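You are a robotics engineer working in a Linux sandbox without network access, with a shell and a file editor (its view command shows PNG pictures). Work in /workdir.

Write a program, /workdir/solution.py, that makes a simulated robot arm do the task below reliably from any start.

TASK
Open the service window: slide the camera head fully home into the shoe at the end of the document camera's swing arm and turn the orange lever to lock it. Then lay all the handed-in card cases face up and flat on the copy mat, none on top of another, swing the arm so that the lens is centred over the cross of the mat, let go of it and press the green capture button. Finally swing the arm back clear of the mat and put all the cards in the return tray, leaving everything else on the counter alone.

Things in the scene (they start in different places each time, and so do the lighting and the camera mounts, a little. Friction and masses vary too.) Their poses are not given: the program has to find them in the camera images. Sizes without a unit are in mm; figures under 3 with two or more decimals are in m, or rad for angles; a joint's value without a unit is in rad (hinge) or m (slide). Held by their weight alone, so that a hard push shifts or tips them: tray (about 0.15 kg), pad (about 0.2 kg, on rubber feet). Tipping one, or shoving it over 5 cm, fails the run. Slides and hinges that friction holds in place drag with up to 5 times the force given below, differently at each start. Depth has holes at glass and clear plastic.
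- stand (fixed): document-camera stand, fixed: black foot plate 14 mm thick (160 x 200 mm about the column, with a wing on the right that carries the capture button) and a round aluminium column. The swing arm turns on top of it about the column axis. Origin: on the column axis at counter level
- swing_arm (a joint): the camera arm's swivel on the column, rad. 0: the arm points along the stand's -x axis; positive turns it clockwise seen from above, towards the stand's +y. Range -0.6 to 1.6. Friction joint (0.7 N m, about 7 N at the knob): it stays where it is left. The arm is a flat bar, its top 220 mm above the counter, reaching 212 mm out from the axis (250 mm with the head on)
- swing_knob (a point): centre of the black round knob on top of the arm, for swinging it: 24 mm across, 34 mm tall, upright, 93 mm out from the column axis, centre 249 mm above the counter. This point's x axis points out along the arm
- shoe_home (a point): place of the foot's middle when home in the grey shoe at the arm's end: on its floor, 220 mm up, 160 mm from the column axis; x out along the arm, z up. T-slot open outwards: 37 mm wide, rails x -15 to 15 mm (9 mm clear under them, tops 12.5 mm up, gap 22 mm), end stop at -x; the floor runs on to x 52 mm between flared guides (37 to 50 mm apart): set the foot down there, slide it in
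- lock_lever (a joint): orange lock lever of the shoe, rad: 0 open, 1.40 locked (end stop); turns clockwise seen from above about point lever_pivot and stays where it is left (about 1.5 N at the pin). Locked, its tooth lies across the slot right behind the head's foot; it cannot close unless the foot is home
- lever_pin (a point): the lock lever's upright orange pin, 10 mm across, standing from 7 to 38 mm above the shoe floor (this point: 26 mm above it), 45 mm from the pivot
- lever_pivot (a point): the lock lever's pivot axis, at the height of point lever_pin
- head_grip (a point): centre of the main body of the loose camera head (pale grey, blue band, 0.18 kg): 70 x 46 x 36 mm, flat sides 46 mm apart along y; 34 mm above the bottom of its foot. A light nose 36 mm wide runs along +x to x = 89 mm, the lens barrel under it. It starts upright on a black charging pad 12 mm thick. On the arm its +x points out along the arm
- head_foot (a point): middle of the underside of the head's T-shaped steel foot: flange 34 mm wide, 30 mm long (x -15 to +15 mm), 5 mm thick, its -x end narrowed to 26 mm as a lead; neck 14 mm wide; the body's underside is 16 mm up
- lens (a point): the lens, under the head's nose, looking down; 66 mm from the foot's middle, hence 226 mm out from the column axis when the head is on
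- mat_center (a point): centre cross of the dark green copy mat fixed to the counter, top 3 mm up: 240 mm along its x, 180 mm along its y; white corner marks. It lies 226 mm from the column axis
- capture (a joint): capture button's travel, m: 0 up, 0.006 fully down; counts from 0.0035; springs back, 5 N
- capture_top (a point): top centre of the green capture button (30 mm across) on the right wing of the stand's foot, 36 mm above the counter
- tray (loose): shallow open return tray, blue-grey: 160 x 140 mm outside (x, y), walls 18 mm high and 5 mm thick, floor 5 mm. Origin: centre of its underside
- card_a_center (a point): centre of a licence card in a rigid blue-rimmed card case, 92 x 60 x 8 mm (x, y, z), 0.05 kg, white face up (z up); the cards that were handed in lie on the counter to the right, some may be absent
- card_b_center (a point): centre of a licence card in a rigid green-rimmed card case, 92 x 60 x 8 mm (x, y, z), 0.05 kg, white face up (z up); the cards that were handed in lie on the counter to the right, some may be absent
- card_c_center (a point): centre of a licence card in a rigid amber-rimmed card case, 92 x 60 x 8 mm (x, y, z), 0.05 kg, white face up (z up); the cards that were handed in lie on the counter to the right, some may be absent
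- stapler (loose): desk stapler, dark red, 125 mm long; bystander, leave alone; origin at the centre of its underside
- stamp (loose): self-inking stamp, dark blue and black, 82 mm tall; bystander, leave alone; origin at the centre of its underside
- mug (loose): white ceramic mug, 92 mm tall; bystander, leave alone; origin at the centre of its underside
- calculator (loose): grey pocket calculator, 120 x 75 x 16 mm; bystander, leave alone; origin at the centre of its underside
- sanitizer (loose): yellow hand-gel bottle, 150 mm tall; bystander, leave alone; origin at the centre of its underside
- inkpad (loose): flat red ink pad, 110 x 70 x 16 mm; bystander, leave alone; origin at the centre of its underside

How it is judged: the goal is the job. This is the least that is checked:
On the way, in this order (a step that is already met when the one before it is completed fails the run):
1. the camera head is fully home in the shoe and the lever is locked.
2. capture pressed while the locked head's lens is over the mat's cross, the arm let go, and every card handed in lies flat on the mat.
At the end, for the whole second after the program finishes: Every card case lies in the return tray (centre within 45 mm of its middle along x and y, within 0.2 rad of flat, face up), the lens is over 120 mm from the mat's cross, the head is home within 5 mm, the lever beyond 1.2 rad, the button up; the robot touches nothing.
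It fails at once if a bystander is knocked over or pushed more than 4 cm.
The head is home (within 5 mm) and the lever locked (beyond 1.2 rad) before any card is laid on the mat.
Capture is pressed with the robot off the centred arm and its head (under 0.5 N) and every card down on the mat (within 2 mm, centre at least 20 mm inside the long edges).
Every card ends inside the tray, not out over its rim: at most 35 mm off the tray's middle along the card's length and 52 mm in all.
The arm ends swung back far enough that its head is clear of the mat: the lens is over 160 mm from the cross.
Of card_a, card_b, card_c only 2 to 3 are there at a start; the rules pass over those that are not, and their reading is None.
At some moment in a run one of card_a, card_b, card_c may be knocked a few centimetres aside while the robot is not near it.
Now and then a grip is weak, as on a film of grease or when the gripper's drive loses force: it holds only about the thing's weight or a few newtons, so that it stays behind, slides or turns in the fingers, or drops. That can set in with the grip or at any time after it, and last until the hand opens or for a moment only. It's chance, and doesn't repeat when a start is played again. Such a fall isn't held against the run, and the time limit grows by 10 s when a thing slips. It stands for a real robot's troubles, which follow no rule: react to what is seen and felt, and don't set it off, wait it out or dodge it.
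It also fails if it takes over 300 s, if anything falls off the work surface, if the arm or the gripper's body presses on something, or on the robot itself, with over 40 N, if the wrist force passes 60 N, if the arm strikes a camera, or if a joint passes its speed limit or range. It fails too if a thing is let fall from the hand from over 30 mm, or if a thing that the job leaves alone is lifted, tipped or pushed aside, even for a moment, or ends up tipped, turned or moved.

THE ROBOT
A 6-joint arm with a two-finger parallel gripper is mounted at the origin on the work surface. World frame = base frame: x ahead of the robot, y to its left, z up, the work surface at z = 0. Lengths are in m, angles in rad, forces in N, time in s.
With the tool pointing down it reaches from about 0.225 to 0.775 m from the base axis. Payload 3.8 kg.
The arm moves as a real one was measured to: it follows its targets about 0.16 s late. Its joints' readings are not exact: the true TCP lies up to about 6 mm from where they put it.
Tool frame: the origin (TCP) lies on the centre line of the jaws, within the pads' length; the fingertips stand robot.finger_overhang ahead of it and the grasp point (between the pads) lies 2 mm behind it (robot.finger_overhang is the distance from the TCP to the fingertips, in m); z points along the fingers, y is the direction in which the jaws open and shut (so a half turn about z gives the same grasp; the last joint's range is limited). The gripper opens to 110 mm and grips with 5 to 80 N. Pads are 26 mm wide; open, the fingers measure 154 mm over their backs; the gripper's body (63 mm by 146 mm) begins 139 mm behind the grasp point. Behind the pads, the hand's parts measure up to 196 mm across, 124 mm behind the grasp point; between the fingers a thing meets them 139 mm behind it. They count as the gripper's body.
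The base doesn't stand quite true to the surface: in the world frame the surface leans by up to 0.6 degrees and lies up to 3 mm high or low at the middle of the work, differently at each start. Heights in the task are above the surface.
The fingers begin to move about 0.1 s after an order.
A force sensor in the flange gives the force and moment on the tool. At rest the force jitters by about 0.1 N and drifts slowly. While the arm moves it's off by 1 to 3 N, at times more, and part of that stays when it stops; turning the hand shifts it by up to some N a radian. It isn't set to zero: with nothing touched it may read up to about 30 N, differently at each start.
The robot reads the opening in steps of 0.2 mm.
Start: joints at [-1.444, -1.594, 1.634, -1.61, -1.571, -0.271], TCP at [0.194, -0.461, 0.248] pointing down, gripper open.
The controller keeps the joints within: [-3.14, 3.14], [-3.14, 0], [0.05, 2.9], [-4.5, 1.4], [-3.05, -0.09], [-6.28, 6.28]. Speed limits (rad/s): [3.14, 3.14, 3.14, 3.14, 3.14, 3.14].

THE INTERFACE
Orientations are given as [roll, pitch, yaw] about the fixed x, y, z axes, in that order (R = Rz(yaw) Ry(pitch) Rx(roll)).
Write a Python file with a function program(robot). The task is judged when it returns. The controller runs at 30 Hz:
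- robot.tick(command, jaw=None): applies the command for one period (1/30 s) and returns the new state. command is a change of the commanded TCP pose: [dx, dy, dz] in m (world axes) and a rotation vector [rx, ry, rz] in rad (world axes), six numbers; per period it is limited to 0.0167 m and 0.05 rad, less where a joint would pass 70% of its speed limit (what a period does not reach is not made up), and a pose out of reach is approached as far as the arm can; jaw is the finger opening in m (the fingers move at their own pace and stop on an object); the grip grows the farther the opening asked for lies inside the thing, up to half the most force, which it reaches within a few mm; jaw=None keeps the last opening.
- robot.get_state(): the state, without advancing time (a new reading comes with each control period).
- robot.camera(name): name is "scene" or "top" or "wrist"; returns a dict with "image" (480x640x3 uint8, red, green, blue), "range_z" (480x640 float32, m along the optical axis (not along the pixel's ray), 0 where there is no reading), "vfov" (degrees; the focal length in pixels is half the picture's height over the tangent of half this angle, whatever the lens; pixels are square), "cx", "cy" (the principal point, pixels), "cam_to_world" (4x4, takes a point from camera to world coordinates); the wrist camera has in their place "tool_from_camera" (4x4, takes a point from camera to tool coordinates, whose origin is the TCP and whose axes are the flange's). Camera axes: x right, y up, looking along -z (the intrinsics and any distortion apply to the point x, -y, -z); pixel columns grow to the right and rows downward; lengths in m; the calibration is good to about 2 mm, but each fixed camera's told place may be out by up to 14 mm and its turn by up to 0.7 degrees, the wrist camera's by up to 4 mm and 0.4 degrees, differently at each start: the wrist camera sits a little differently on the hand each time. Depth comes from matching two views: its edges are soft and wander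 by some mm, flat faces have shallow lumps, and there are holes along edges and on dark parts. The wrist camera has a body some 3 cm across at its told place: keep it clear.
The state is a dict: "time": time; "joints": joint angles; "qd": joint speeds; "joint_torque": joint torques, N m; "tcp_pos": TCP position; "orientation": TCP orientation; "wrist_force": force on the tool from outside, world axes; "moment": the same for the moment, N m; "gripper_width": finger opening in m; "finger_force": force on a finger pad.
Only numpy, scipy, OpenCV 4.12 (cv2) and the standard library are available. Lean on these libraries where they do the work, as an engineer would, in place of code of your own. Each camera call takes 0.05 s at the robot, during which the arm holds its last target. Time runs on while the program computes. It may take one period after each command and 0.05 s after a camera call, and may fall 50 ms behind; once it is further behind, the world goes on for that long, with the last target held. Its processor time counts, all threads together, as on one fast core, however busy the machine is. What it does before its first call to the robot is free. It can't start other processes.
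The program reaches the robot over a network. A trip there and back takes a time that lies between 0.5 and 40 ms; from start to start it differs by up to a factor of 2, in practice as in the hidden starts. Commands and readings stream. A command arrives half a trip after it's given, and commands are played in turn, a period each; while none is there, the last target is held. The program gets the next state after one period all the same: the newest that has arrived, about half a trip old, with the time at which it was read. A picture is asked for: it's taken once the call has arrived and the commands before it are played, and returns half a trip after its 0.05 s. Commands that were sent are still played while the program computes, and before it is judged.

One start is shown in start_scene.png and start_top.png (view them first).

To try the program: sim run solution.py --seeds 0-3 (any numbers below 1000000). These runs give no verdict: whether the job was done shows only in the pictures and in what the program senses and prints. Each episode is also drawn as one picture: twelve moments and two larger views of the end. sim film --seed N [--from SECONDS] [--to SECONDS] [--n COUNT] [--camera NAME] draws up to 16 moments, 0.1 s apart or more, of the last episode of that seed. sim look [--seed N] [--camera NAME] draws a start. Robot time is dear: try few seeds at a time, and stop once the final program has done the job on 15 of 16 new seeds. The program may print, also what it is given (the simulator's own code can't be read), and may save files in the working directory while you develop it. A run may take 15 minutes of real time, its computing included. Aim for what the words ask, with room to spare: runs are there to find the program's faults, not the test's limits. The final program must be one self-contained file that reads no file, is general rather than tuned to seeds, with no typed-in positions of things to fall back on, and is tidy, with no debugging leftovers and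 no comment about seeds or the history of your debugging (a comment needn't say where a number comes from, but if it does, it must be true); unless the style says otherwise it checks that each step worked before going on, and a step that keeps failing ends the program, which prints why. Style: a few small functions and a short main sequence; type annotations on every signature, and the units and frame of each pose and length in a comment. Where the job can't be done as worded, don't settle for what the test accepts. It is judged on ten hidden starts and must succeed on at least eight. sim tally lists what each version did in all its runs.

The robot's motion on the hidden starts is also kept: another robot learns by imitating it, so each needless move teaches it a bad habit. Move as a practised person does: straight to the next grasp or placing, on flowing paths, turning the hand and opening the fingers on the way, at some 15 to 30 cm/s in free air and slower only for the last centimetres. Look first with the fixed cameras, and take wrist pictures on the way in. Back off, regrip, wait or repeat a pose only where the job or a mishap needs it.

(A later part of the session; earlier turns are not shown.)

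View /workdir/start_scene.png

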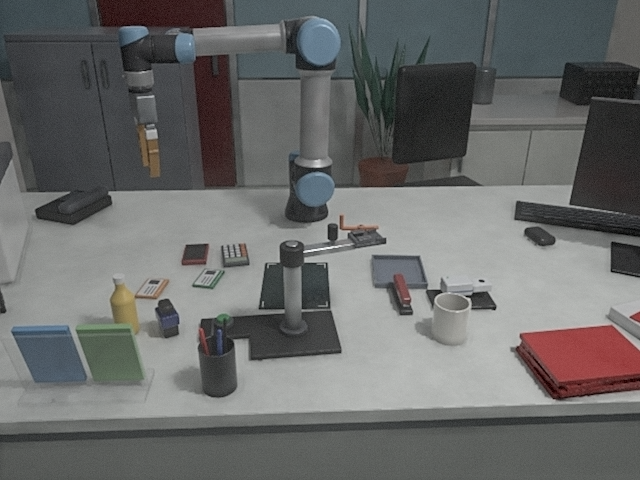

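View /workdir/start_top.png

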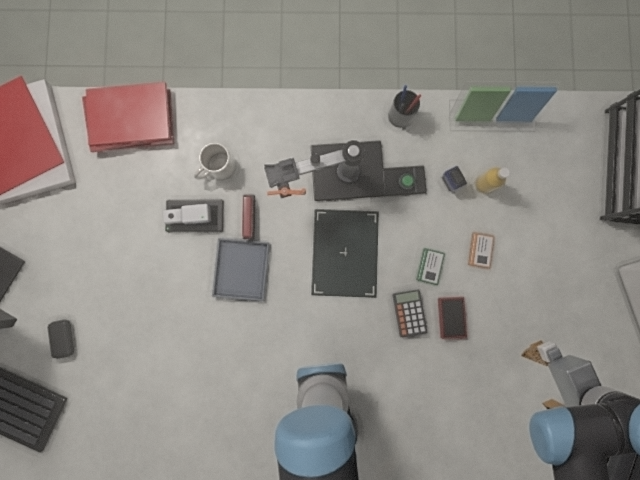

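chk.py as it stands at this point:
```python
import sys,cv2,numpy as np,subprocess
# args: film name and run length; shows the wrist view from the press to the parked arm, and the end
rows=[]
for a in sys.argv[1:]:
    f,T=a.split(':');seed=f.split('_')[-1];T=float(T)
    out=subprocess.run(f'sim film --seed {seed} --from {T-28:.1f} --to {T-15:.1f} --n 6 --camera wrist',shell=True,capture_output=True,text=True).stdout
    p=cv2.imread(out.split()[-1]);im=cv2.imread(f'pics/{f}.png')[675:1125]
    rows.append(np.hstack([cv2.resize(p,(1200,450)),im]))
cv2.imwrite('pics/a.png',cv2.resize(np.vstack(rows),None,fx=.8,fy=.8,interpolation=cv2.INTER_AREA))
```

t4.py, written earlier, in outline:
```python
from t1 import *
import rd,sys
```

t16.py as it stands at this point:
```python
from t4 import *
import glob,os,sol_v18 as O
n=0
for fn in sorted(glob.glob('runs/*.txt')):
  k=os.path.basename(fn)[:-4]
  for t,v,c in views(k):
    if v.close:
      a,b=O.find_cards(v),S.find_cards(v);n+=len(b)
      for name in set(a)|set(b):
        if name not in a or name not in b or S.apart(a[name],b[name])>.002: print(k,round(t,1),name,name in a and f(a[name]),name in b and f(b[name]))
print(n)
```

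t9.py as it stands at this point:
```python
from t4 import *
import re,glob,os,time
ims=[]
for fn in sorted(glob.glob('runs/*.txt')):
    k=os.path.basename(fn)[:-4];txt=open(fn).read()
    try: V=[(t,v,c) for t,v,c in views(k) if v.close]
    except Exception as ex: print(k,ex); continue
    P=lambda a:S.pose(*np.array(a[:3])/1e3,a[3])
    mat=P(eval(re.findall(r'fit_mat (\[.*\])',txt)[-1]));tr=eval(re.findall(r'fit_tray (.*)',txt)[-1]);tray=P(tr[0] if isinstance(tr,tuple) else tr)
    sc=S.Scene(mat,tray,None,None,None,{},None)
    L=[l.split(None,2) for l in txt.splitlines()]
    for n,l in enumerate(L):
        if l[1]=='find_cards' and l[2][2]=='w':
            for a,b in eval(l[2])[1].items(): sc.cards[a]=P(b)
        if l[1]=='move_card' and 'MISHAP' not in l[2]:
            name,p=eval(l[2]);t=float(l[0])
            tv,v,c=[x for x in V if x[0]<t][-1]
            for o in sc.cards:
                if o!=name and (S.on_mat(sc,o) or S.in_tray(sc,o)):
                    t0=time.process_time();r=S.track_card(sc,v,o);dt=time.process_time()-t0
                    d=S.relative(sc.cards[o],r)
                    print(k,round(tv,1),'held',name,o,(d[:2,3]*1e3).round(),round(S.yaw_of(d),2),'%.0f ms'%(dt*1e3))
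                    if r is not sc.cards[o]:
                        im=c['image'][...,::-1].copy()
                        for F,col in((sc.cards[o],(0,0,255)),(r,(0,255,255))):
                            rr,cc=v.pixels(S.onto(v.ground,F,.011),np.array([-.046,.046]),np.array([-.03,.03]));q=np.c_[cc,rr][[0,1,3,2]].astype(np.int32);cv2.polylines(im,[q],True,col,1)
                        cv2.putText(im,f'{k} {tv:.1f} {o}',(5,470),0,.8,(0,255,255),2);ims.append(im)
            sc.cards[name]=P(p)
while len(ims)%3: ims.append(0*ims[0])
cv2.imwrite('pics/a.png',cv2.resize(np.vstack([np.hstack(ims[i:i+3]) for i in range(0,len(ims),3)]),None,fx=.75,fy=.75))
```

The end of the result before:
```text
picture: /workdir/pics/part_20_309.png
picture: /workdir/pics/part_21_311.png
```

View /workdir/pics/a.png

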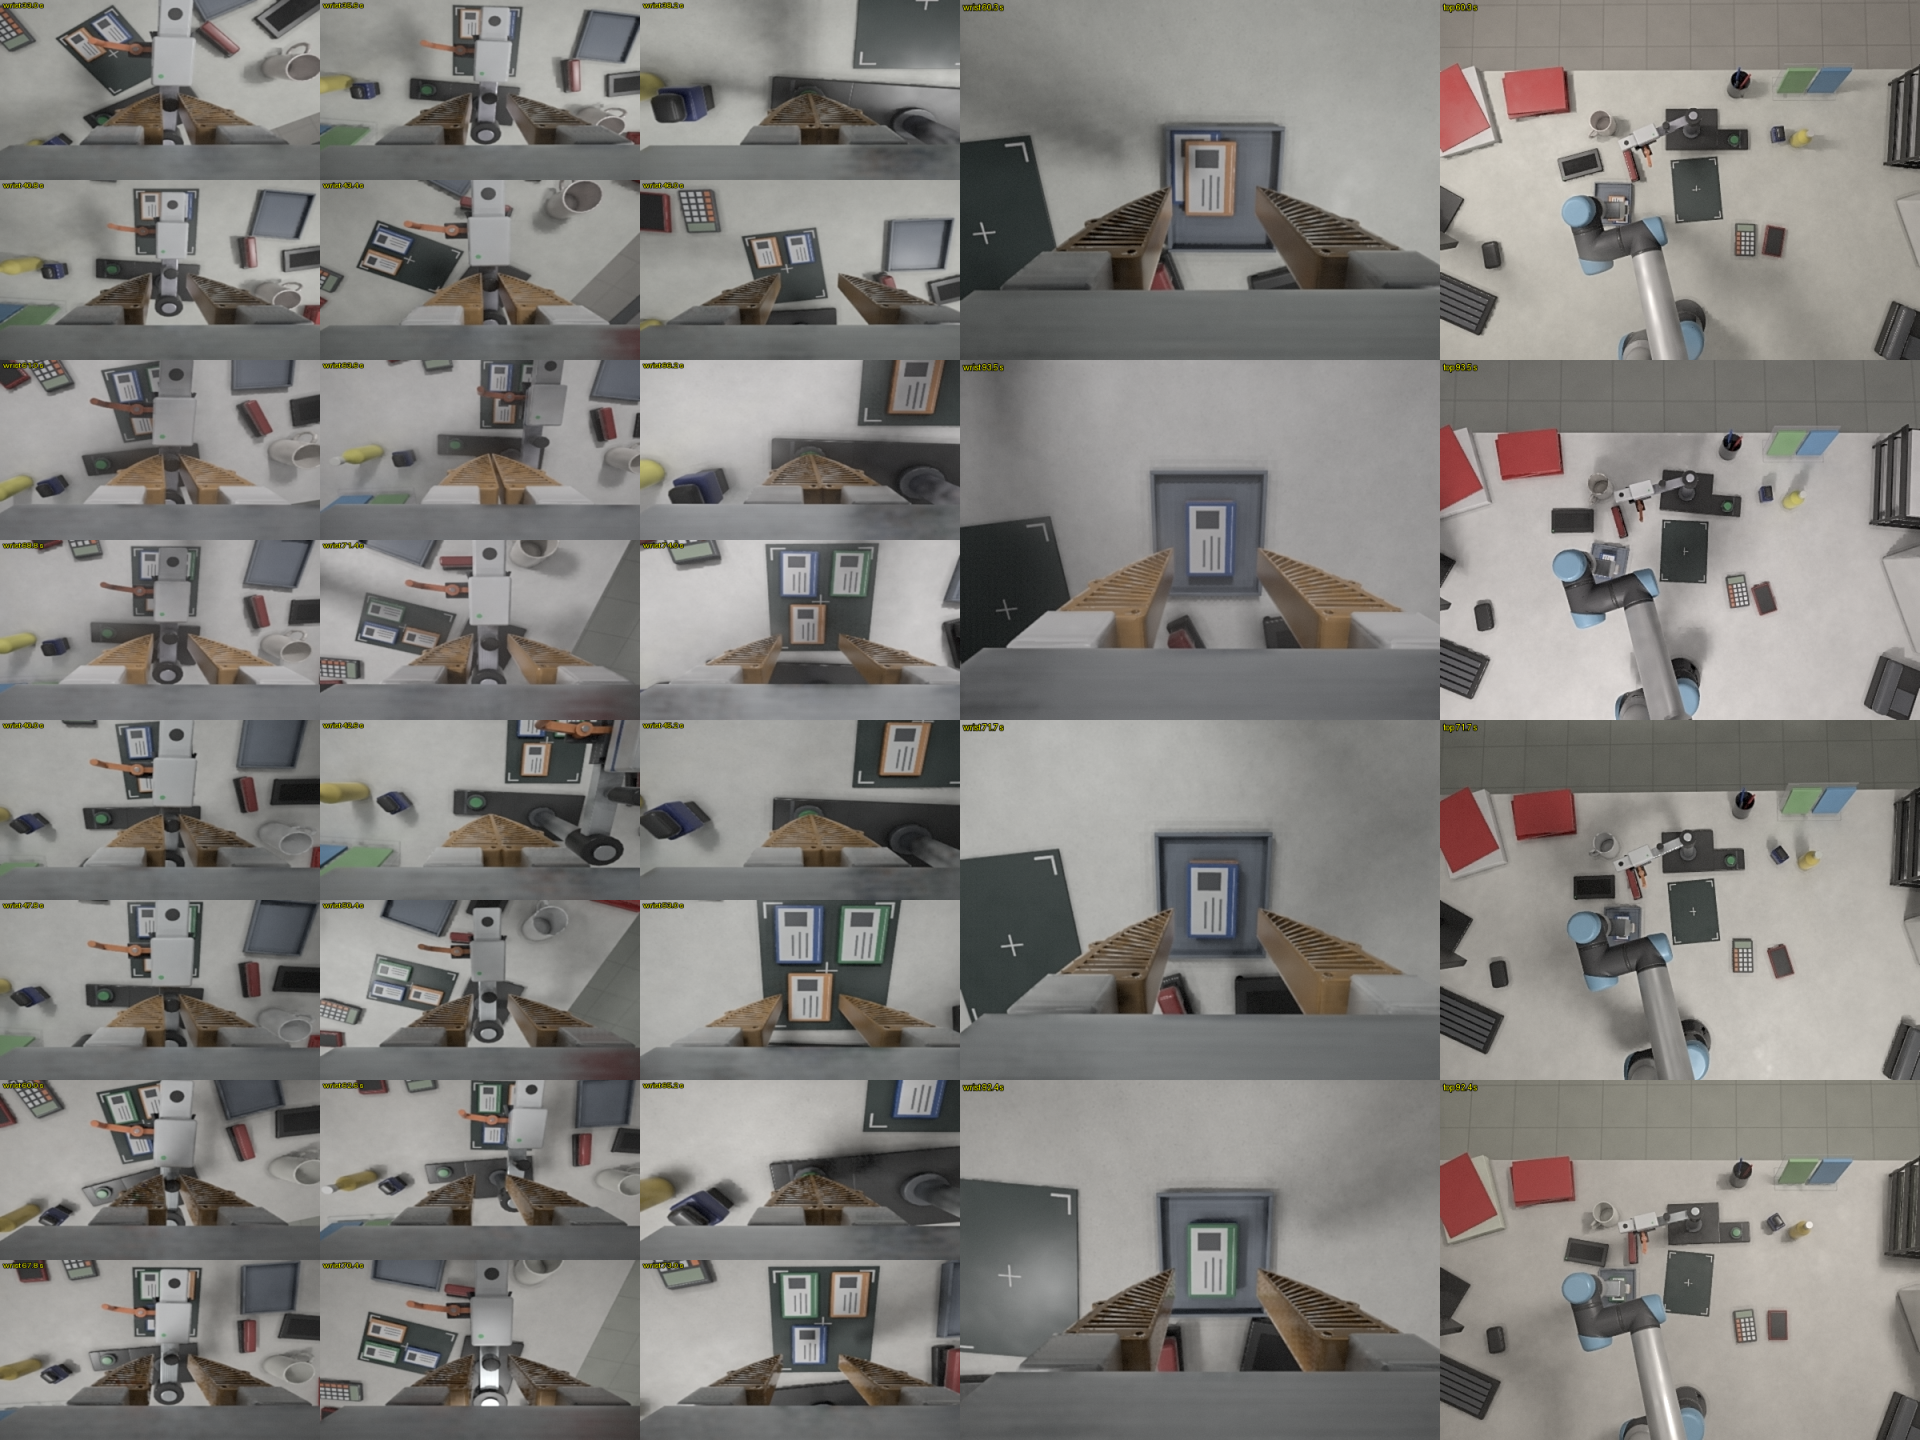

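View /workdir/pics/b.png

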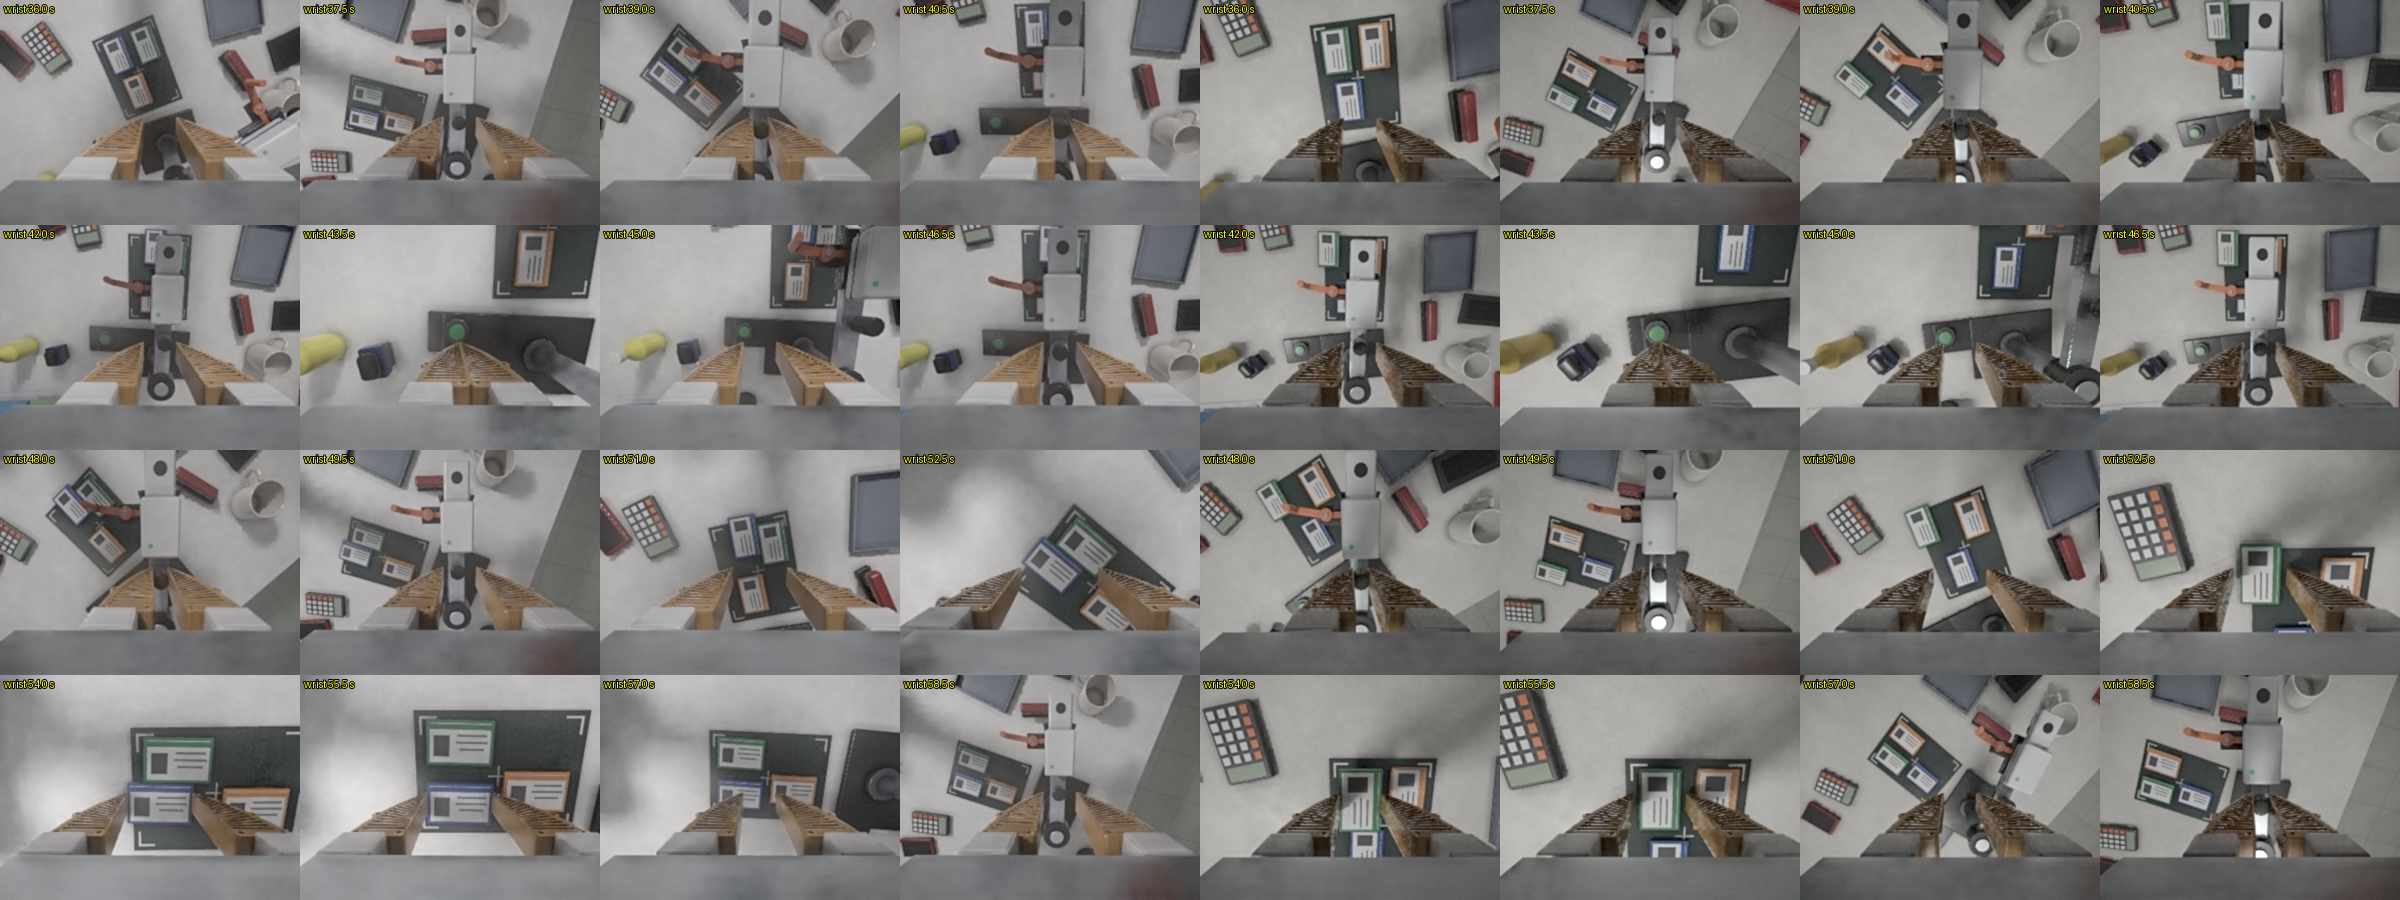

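```bash
cd /workdir && sim run solution.py --seeds 312-315 | tee last.txt; python3 chk.py $(python3 - <<'E'
import re
t=open('last.txt').read()
for s,T in re.findall(r'seed (\d+): ran \(([\d.]+)',t):
    T=float(T);print(re.search(r'(film_\d+_%s)'%s,t)[1]+':%.1f'%(T+1 if T<68 else T-4))
E
); sim tally | tail -12; md5sum solution.py
```

View /workdir/pics/a.png

```text
seed 312: ran (64.88 s, 0.3 s of it while the program computed)
  peaks (forces smoothed over 0.04 s; joint_speed as a share of its limit): {'wrist_N': 24.58, 'joint_speed': 0.38}
  printed:
    Done: the cards are copied and in the tray.
seed 313: ran (60.23 s, 0.11 s of it while the program computed)
  peaks (forces smoothed over 0.04 s; joint_speed as a share of its limit): {'wrist_N': 15.97, 'joint_speed': 0.42}
  printed:
    Done: the cards are copied and in the tray.
seed 314: ran (74.66 s, 0.31 s of it while the program computed)
  peaks (forces smoothed over 0.04 s; joint_speed as a share of its limit): {'wrist_N': 18.86, 'joint_speed': 0.4}
  printed:
    Done: the cards are copied and in the tray.
seed 315: ran (72.56 s, 0.22 s of it while the program computed)
  peaks (forces smoothed over 0.04 s; joint_speed as a share of its limit): {'wrist_N': 22.62, 'joint_speed': 0.4}
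  printed:
    Done: the cards are copied and in the tray.
seed 312 drawn, picture: /workdir/pics/film_90_312.png
seed 313 drawn, picture: /workdir/pics/film_90_313.png
seed 314 drawn, picture: /workdir/pics/film_90_314.png
seed 315 drawn, picture: /workdir/pics/film_90_315.png
4 run
version 15, dev_7.py: 1 runs, on seeds 7; peak wrist force 8 N, highest fall 0 mm, largest shift of a thing to be left alone 0 mm
version 16, dev_a.py: 1 runs, on seeds 11; peak wrist force 16 N, highest fall 0 mm, largest shift of a thing to be left alone 0 mm
version 17, solution.py: 4 runs, on seeds 100-103; peak wrist force 35 N, highest fall 0 mm, largest shift of a thing to be left alone 0 mm
version 18, dev.py: 1 runs, on seeds 103; peak wrist force 36 N, highest fall 0 mm, largest shift of a thing to be left alone 0 mm
version 19, dev.py: 1 runs, on seeds 100; peak wrist force 20 N, highest fall 0 mm, largest shift of a thing to be left alone 0 mm
version 20, dev.py: 4 runs, on seeds 103-106; peak wrist force 21 N, highest fall 0 mm, largest shift of a thing to be left alone 0 mm
version 21, dev.py: 8 runs, on seeds 107-114; peak wrist force 26 N, highest fall 0 mm, largest shift of a thing to be left alone 0 mm
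version 22, solution.py: 4 runs, on seeds 200-203; peak wrist force 20 N, highest fall 0 mm, largest shift of a thing to be left alone 1 mm
version 23, dev.py: 1 runs, on seeds 202; peak wrist force 18 N, highest fall 0 mm, largest shift of a thing to be left alone 0 mm
version 24, solution.py: 4 runs, on seeds 204-207; peak wrist force 25 N, highest fall 0 mm, largest shift of a thing to be left alone 0 mm
version 25, dev.py: 1 runs, on seeds 107; peak wrist force 29 N, highest fall 0 mm, largest shift of a thing to be left alone 0 mm
version 26, solution.py as it stands: 16 runs, on seeds 300-315; peak wrist force 27 N, highest fall 0 mm, largest shift of a thing to be left alone 0 mm
f251783ce819498fed24977472ea84f0  solution.py
```

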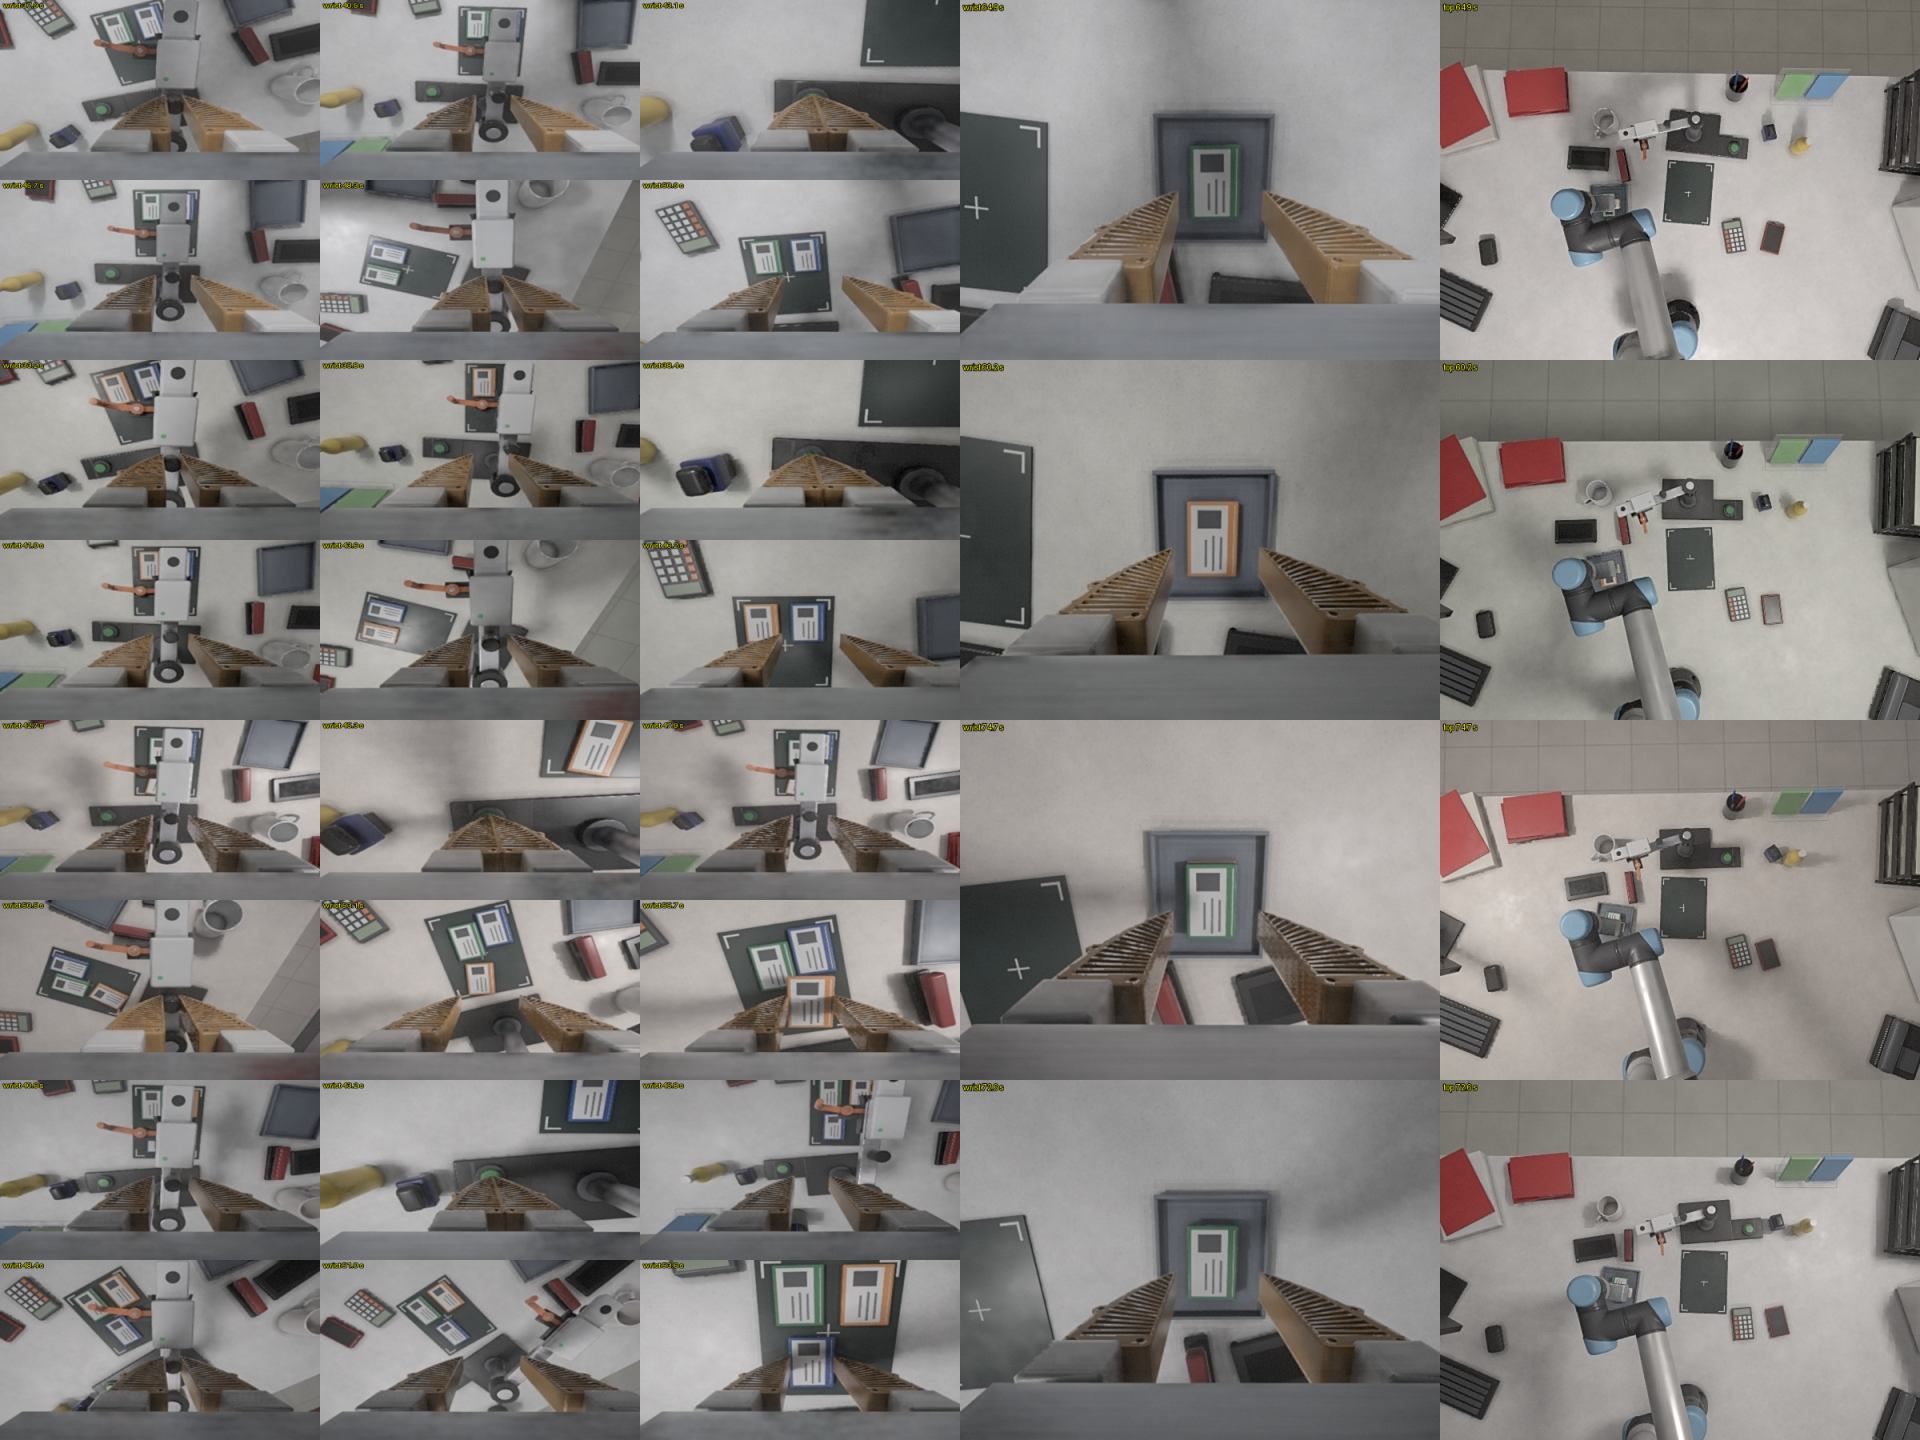

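```bash
cd /workdir && sim tally --help 2>&1 | head; sim film --seed 312 --from 6 --to 36 --n 16 --camera wrist; cp pics/$(ls -t pics | head -1) pics/b.png; for s in 200 201 203; do sim film --seed $s --from 16 --to 36 --n 16 --camera scene; cp pics/$(ls -t pics | head -1) pics/k$s.png; done; python3 - <<'E'
import cv2,numpy as np
rows=[]
for s in (200,201,203):
    im=cv2.imread(f'pics/k{s}.png');t=[im[r*225+40:r*225+190,c*300+20:c*300+170] for r in range(4) for c in range(4)]
    rows+= [np.hstack(t[:8]),np.hstack(t[8:])]
cv2.imwrite('pics/a.png',cv2.resize(np.vstack(rows),None,fx=1.6,fy=1.6,interpolation=cv2.INTER_CUBIC))
E
```

View /workdir/pics/a.png

View /workdir/pics/b.png

```text
usage: sim tally [-h] [program]

positional arguments:
  program

options:
  -h, --help  show this help message and exit
picture: /workdir/pics/part_26_312.png
picture: /workdir/pics/part_27_200.png
picture: /workdir/pics/part_28_201.png
picture: /workdir/pics/part_29_203.png
```

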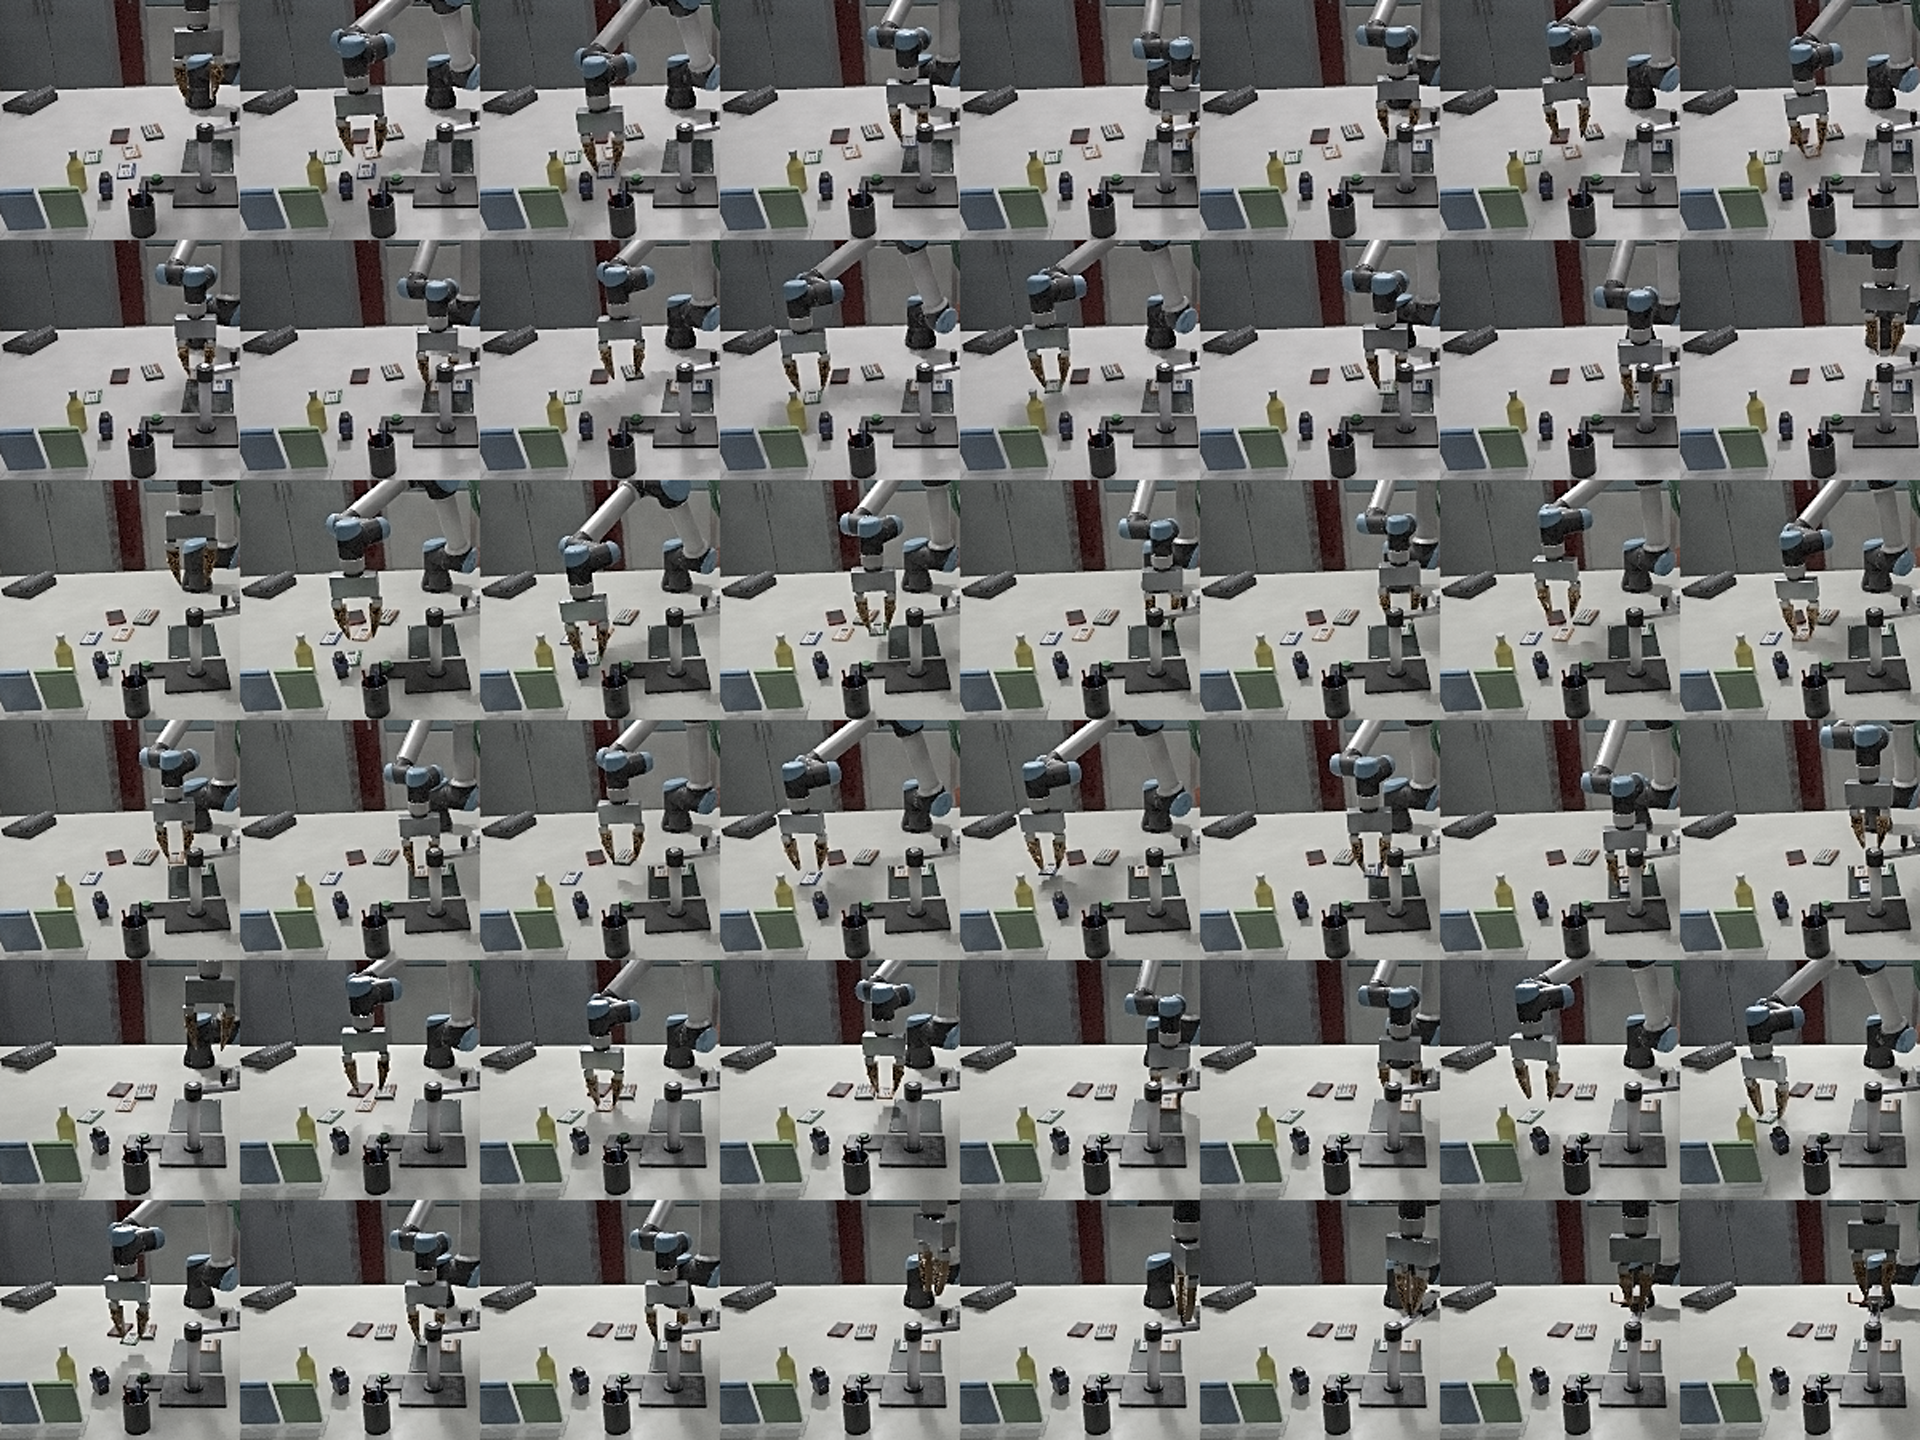

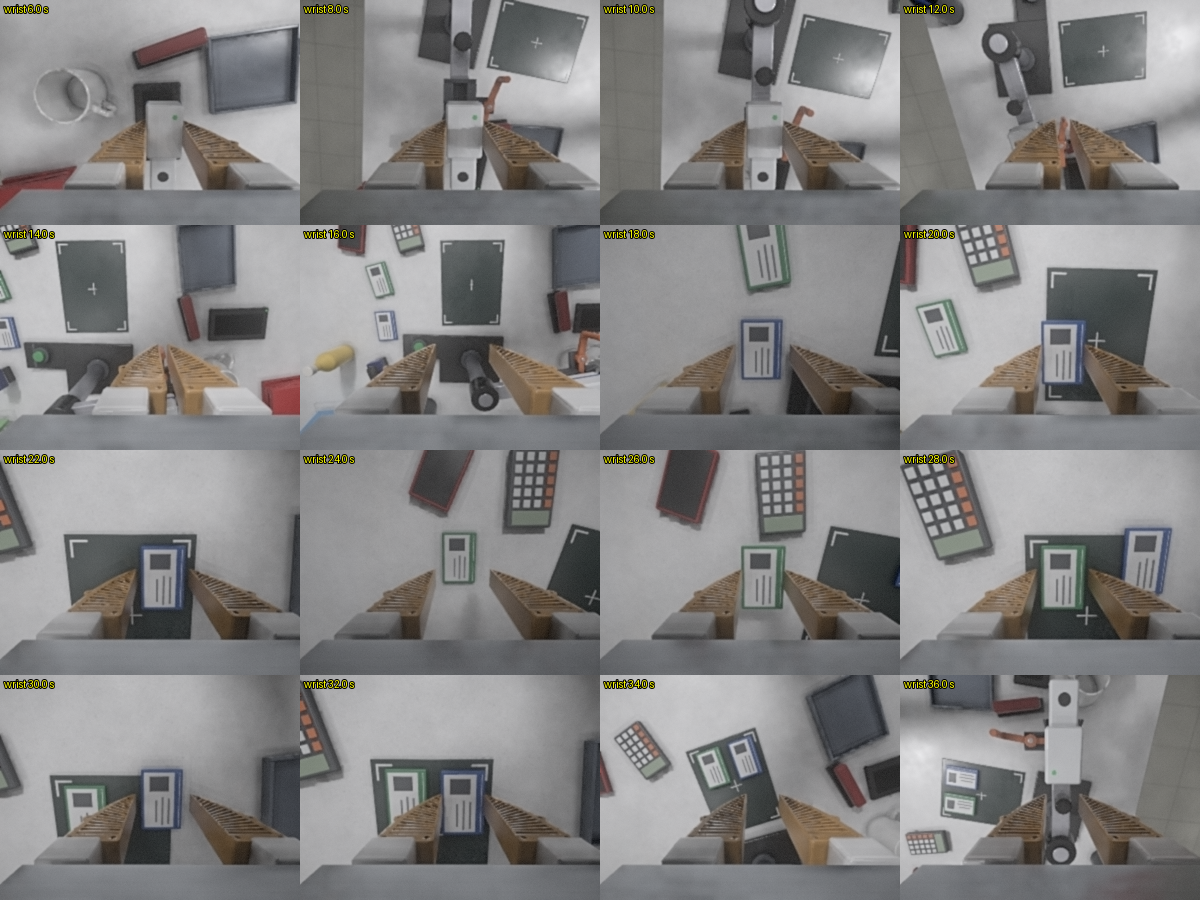

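```bash
cd /workdir && cat > t17.py <<'E'
from t4 import *
import glob,re,pickle
for fn in sorted(glob.glob('runs/*.txt')):
    k=fn[5:-4];txt=open(fn).read();o=rd.load(k);shot=o['shots'][1][1];sc=S.survey(R(shot))
    mat=np.array(eval(re.findall(r'fit_mat (\[.*\])',txt)[-1])[:2])/1e3;sh=S.pose(*(mat-sc.mat[:2,3]))
    v=S.View(shot,sh@sc.top_fix@shot['cam_to_world']);m=v.between(.014,.16)
    m=cv2.erode(m.view(np.uint8),np.ones((3,3)))>0;P=v.points[m]
    keep=(np.hypot(P[:,0],P[:,1])>.22)&(np.hypot(P[:,0],P[:,1])<.95)&(np.linalg.norm(P[:,:2]-(.19,-.46),axis=1)>.14)
    for F,b in((sc.arm,(.05,.22,.1,0)),(sc.head,(.02,.085,.045,0)),(sc.tray,(0,.09,.08,0)),(sc.button@S.pose(yaw=S.yaw_of(sc.mat)-S.yaw_of(sc.button)),(0,.05,.05,0)),(sc.arm@S.pose(yaw=S.bearing(sc.arm,sc.mat)),(0,.095,.125,0))):
        keep&=S.outside(S.local(sh@F,P)[:,:2],b)>0
    P=P[keep];best=(9,)
    for c,j,s in o['log'][60::2]:
        q=S.local(Tof(s)@S.FLIP,P);h=q[:,2]+.017;w=s['gripper_width']/2
        hx=np.where(h>.105,.032,.013);hy=np.where(h>.105,w+.043,w+.004+.2*np.clip(h,0,1))
        d=np.linalg.norm(np.maximum(np.c_[abs(q[:,0])-hx,abs(q[:,1])-hy,-h],0),axis=1);i=d.argmin()
        if d[i]<best[0]: best=(d[i],s['time'],P[i])
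    print(k,'%.0f mm at %.1f s'%(best[0]*1e3,best[1]),(best[2]*1e3).round())
E
python3 t17.py; sim film --seed 201 --from 16.5 --to 20 --n 12 --camera wrist; cp pics/$(ls -t pics | head -1) pics/b.png
```

View /workdir/pics/b.png

```text
0.3837 38 mm at 5.2 s [659. 344.  47.]
0.3894 55 mm at 5.5 s [618. 296.  16.]
0.3940 60 mm at 5.3 s [671. 330.  29.]
0.3965 64 mm at 38.1 s [ 694. -297.   54.]
0.3966 50 mm at 5.3 s [664. 322.  48.]
0.4040 42 mm at 17.4 s [ 662. -324.   48.]
0.4059 41 mm at 18.3 s [ 655. -330.   29.]
0.4088 52 mm at 17.8 s [ 642. -408.  143.]
0.4094 63 mm at 8.9 s [690. 350.  36.]
0.4113 72 mm at 18.2 s [ 344. -322.   18.]
0.4124 87 mm at 6.5 s [698. 345.  52.]
0.4146 64 mm at 5.5 s [677. 342.  31.]
0.4167 61 mm at 5.4 s [687. 367.  44.]
0.4192 48 mm at 5.2 s [683. 364.  48.]
0.4199 65 mm at 5.1 s [682. 374.  39.]
0.4226 62 mm at 5.0 s [676. 350.  35.]
0.4235 40 mm at 54.3 s [521. 215.  33.]
0.4337 56 mm at 17.8 s [ 665. -311.   43.]
0.4365 44 mm at 18.2 s [ 657. -398.  113.]
0.4410 37 mm at 24.8 s [ 469. -287.   16.]
0.4421 55 mm at 5.0 s [671. 352.  38.]
0.4456 53 mm at 17.8 s [ 657. -336.   44.]
picture: /workdir/pics/part_30_201.png
```

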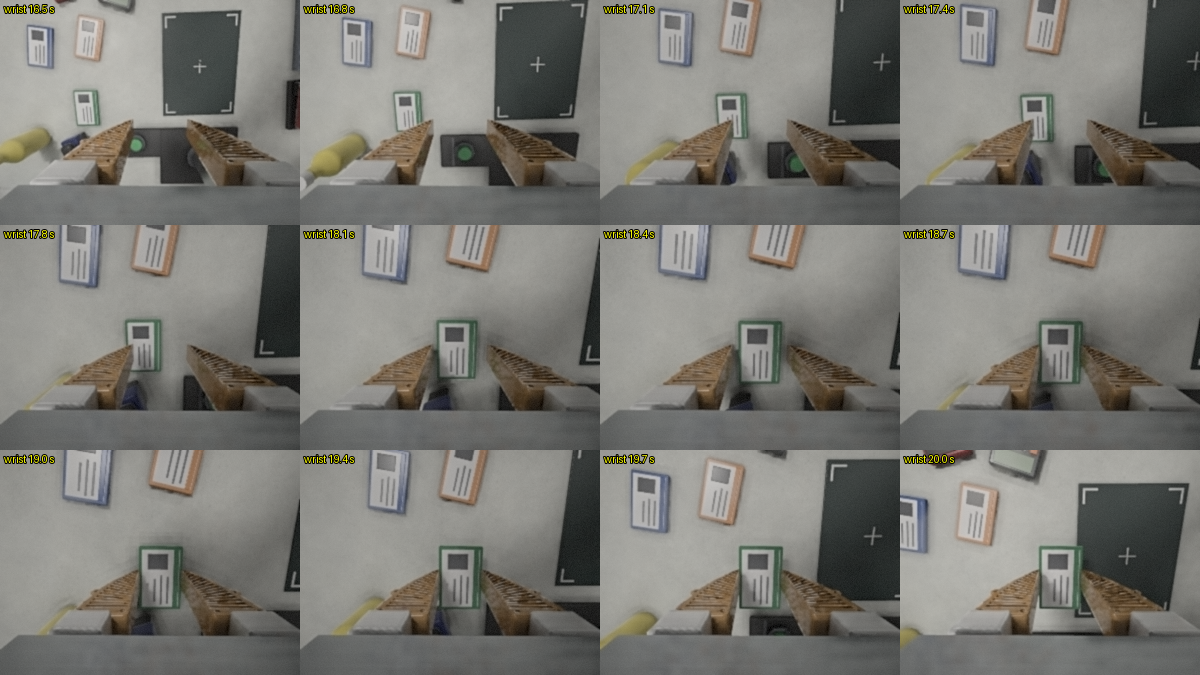

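```bash
cd /workdir && mkdir -p scratch && for f in *; do case $f in solution.py|start_scene.png|start_top.png|pics|scratch) ;; *) mv "$f" scratch/;; esac; done; ls; md5sum solution.py; wc -l solution.py; grep -n -i -E "seed|debug|open\(|TODO" solution.py; sim tally | tail -1
```

```text
pics
scratch
solution.py
start_scene.png
start_top.png
f251783ce819498fed24977472ea84f0  solution.py
1130 solution.py
version 26, solution.py as it stands: 16 runs, on seeds 300-315; peak wrist force 27 N, highest fall 0 mm, largest shift of a thing to be left alone 0 mm
```

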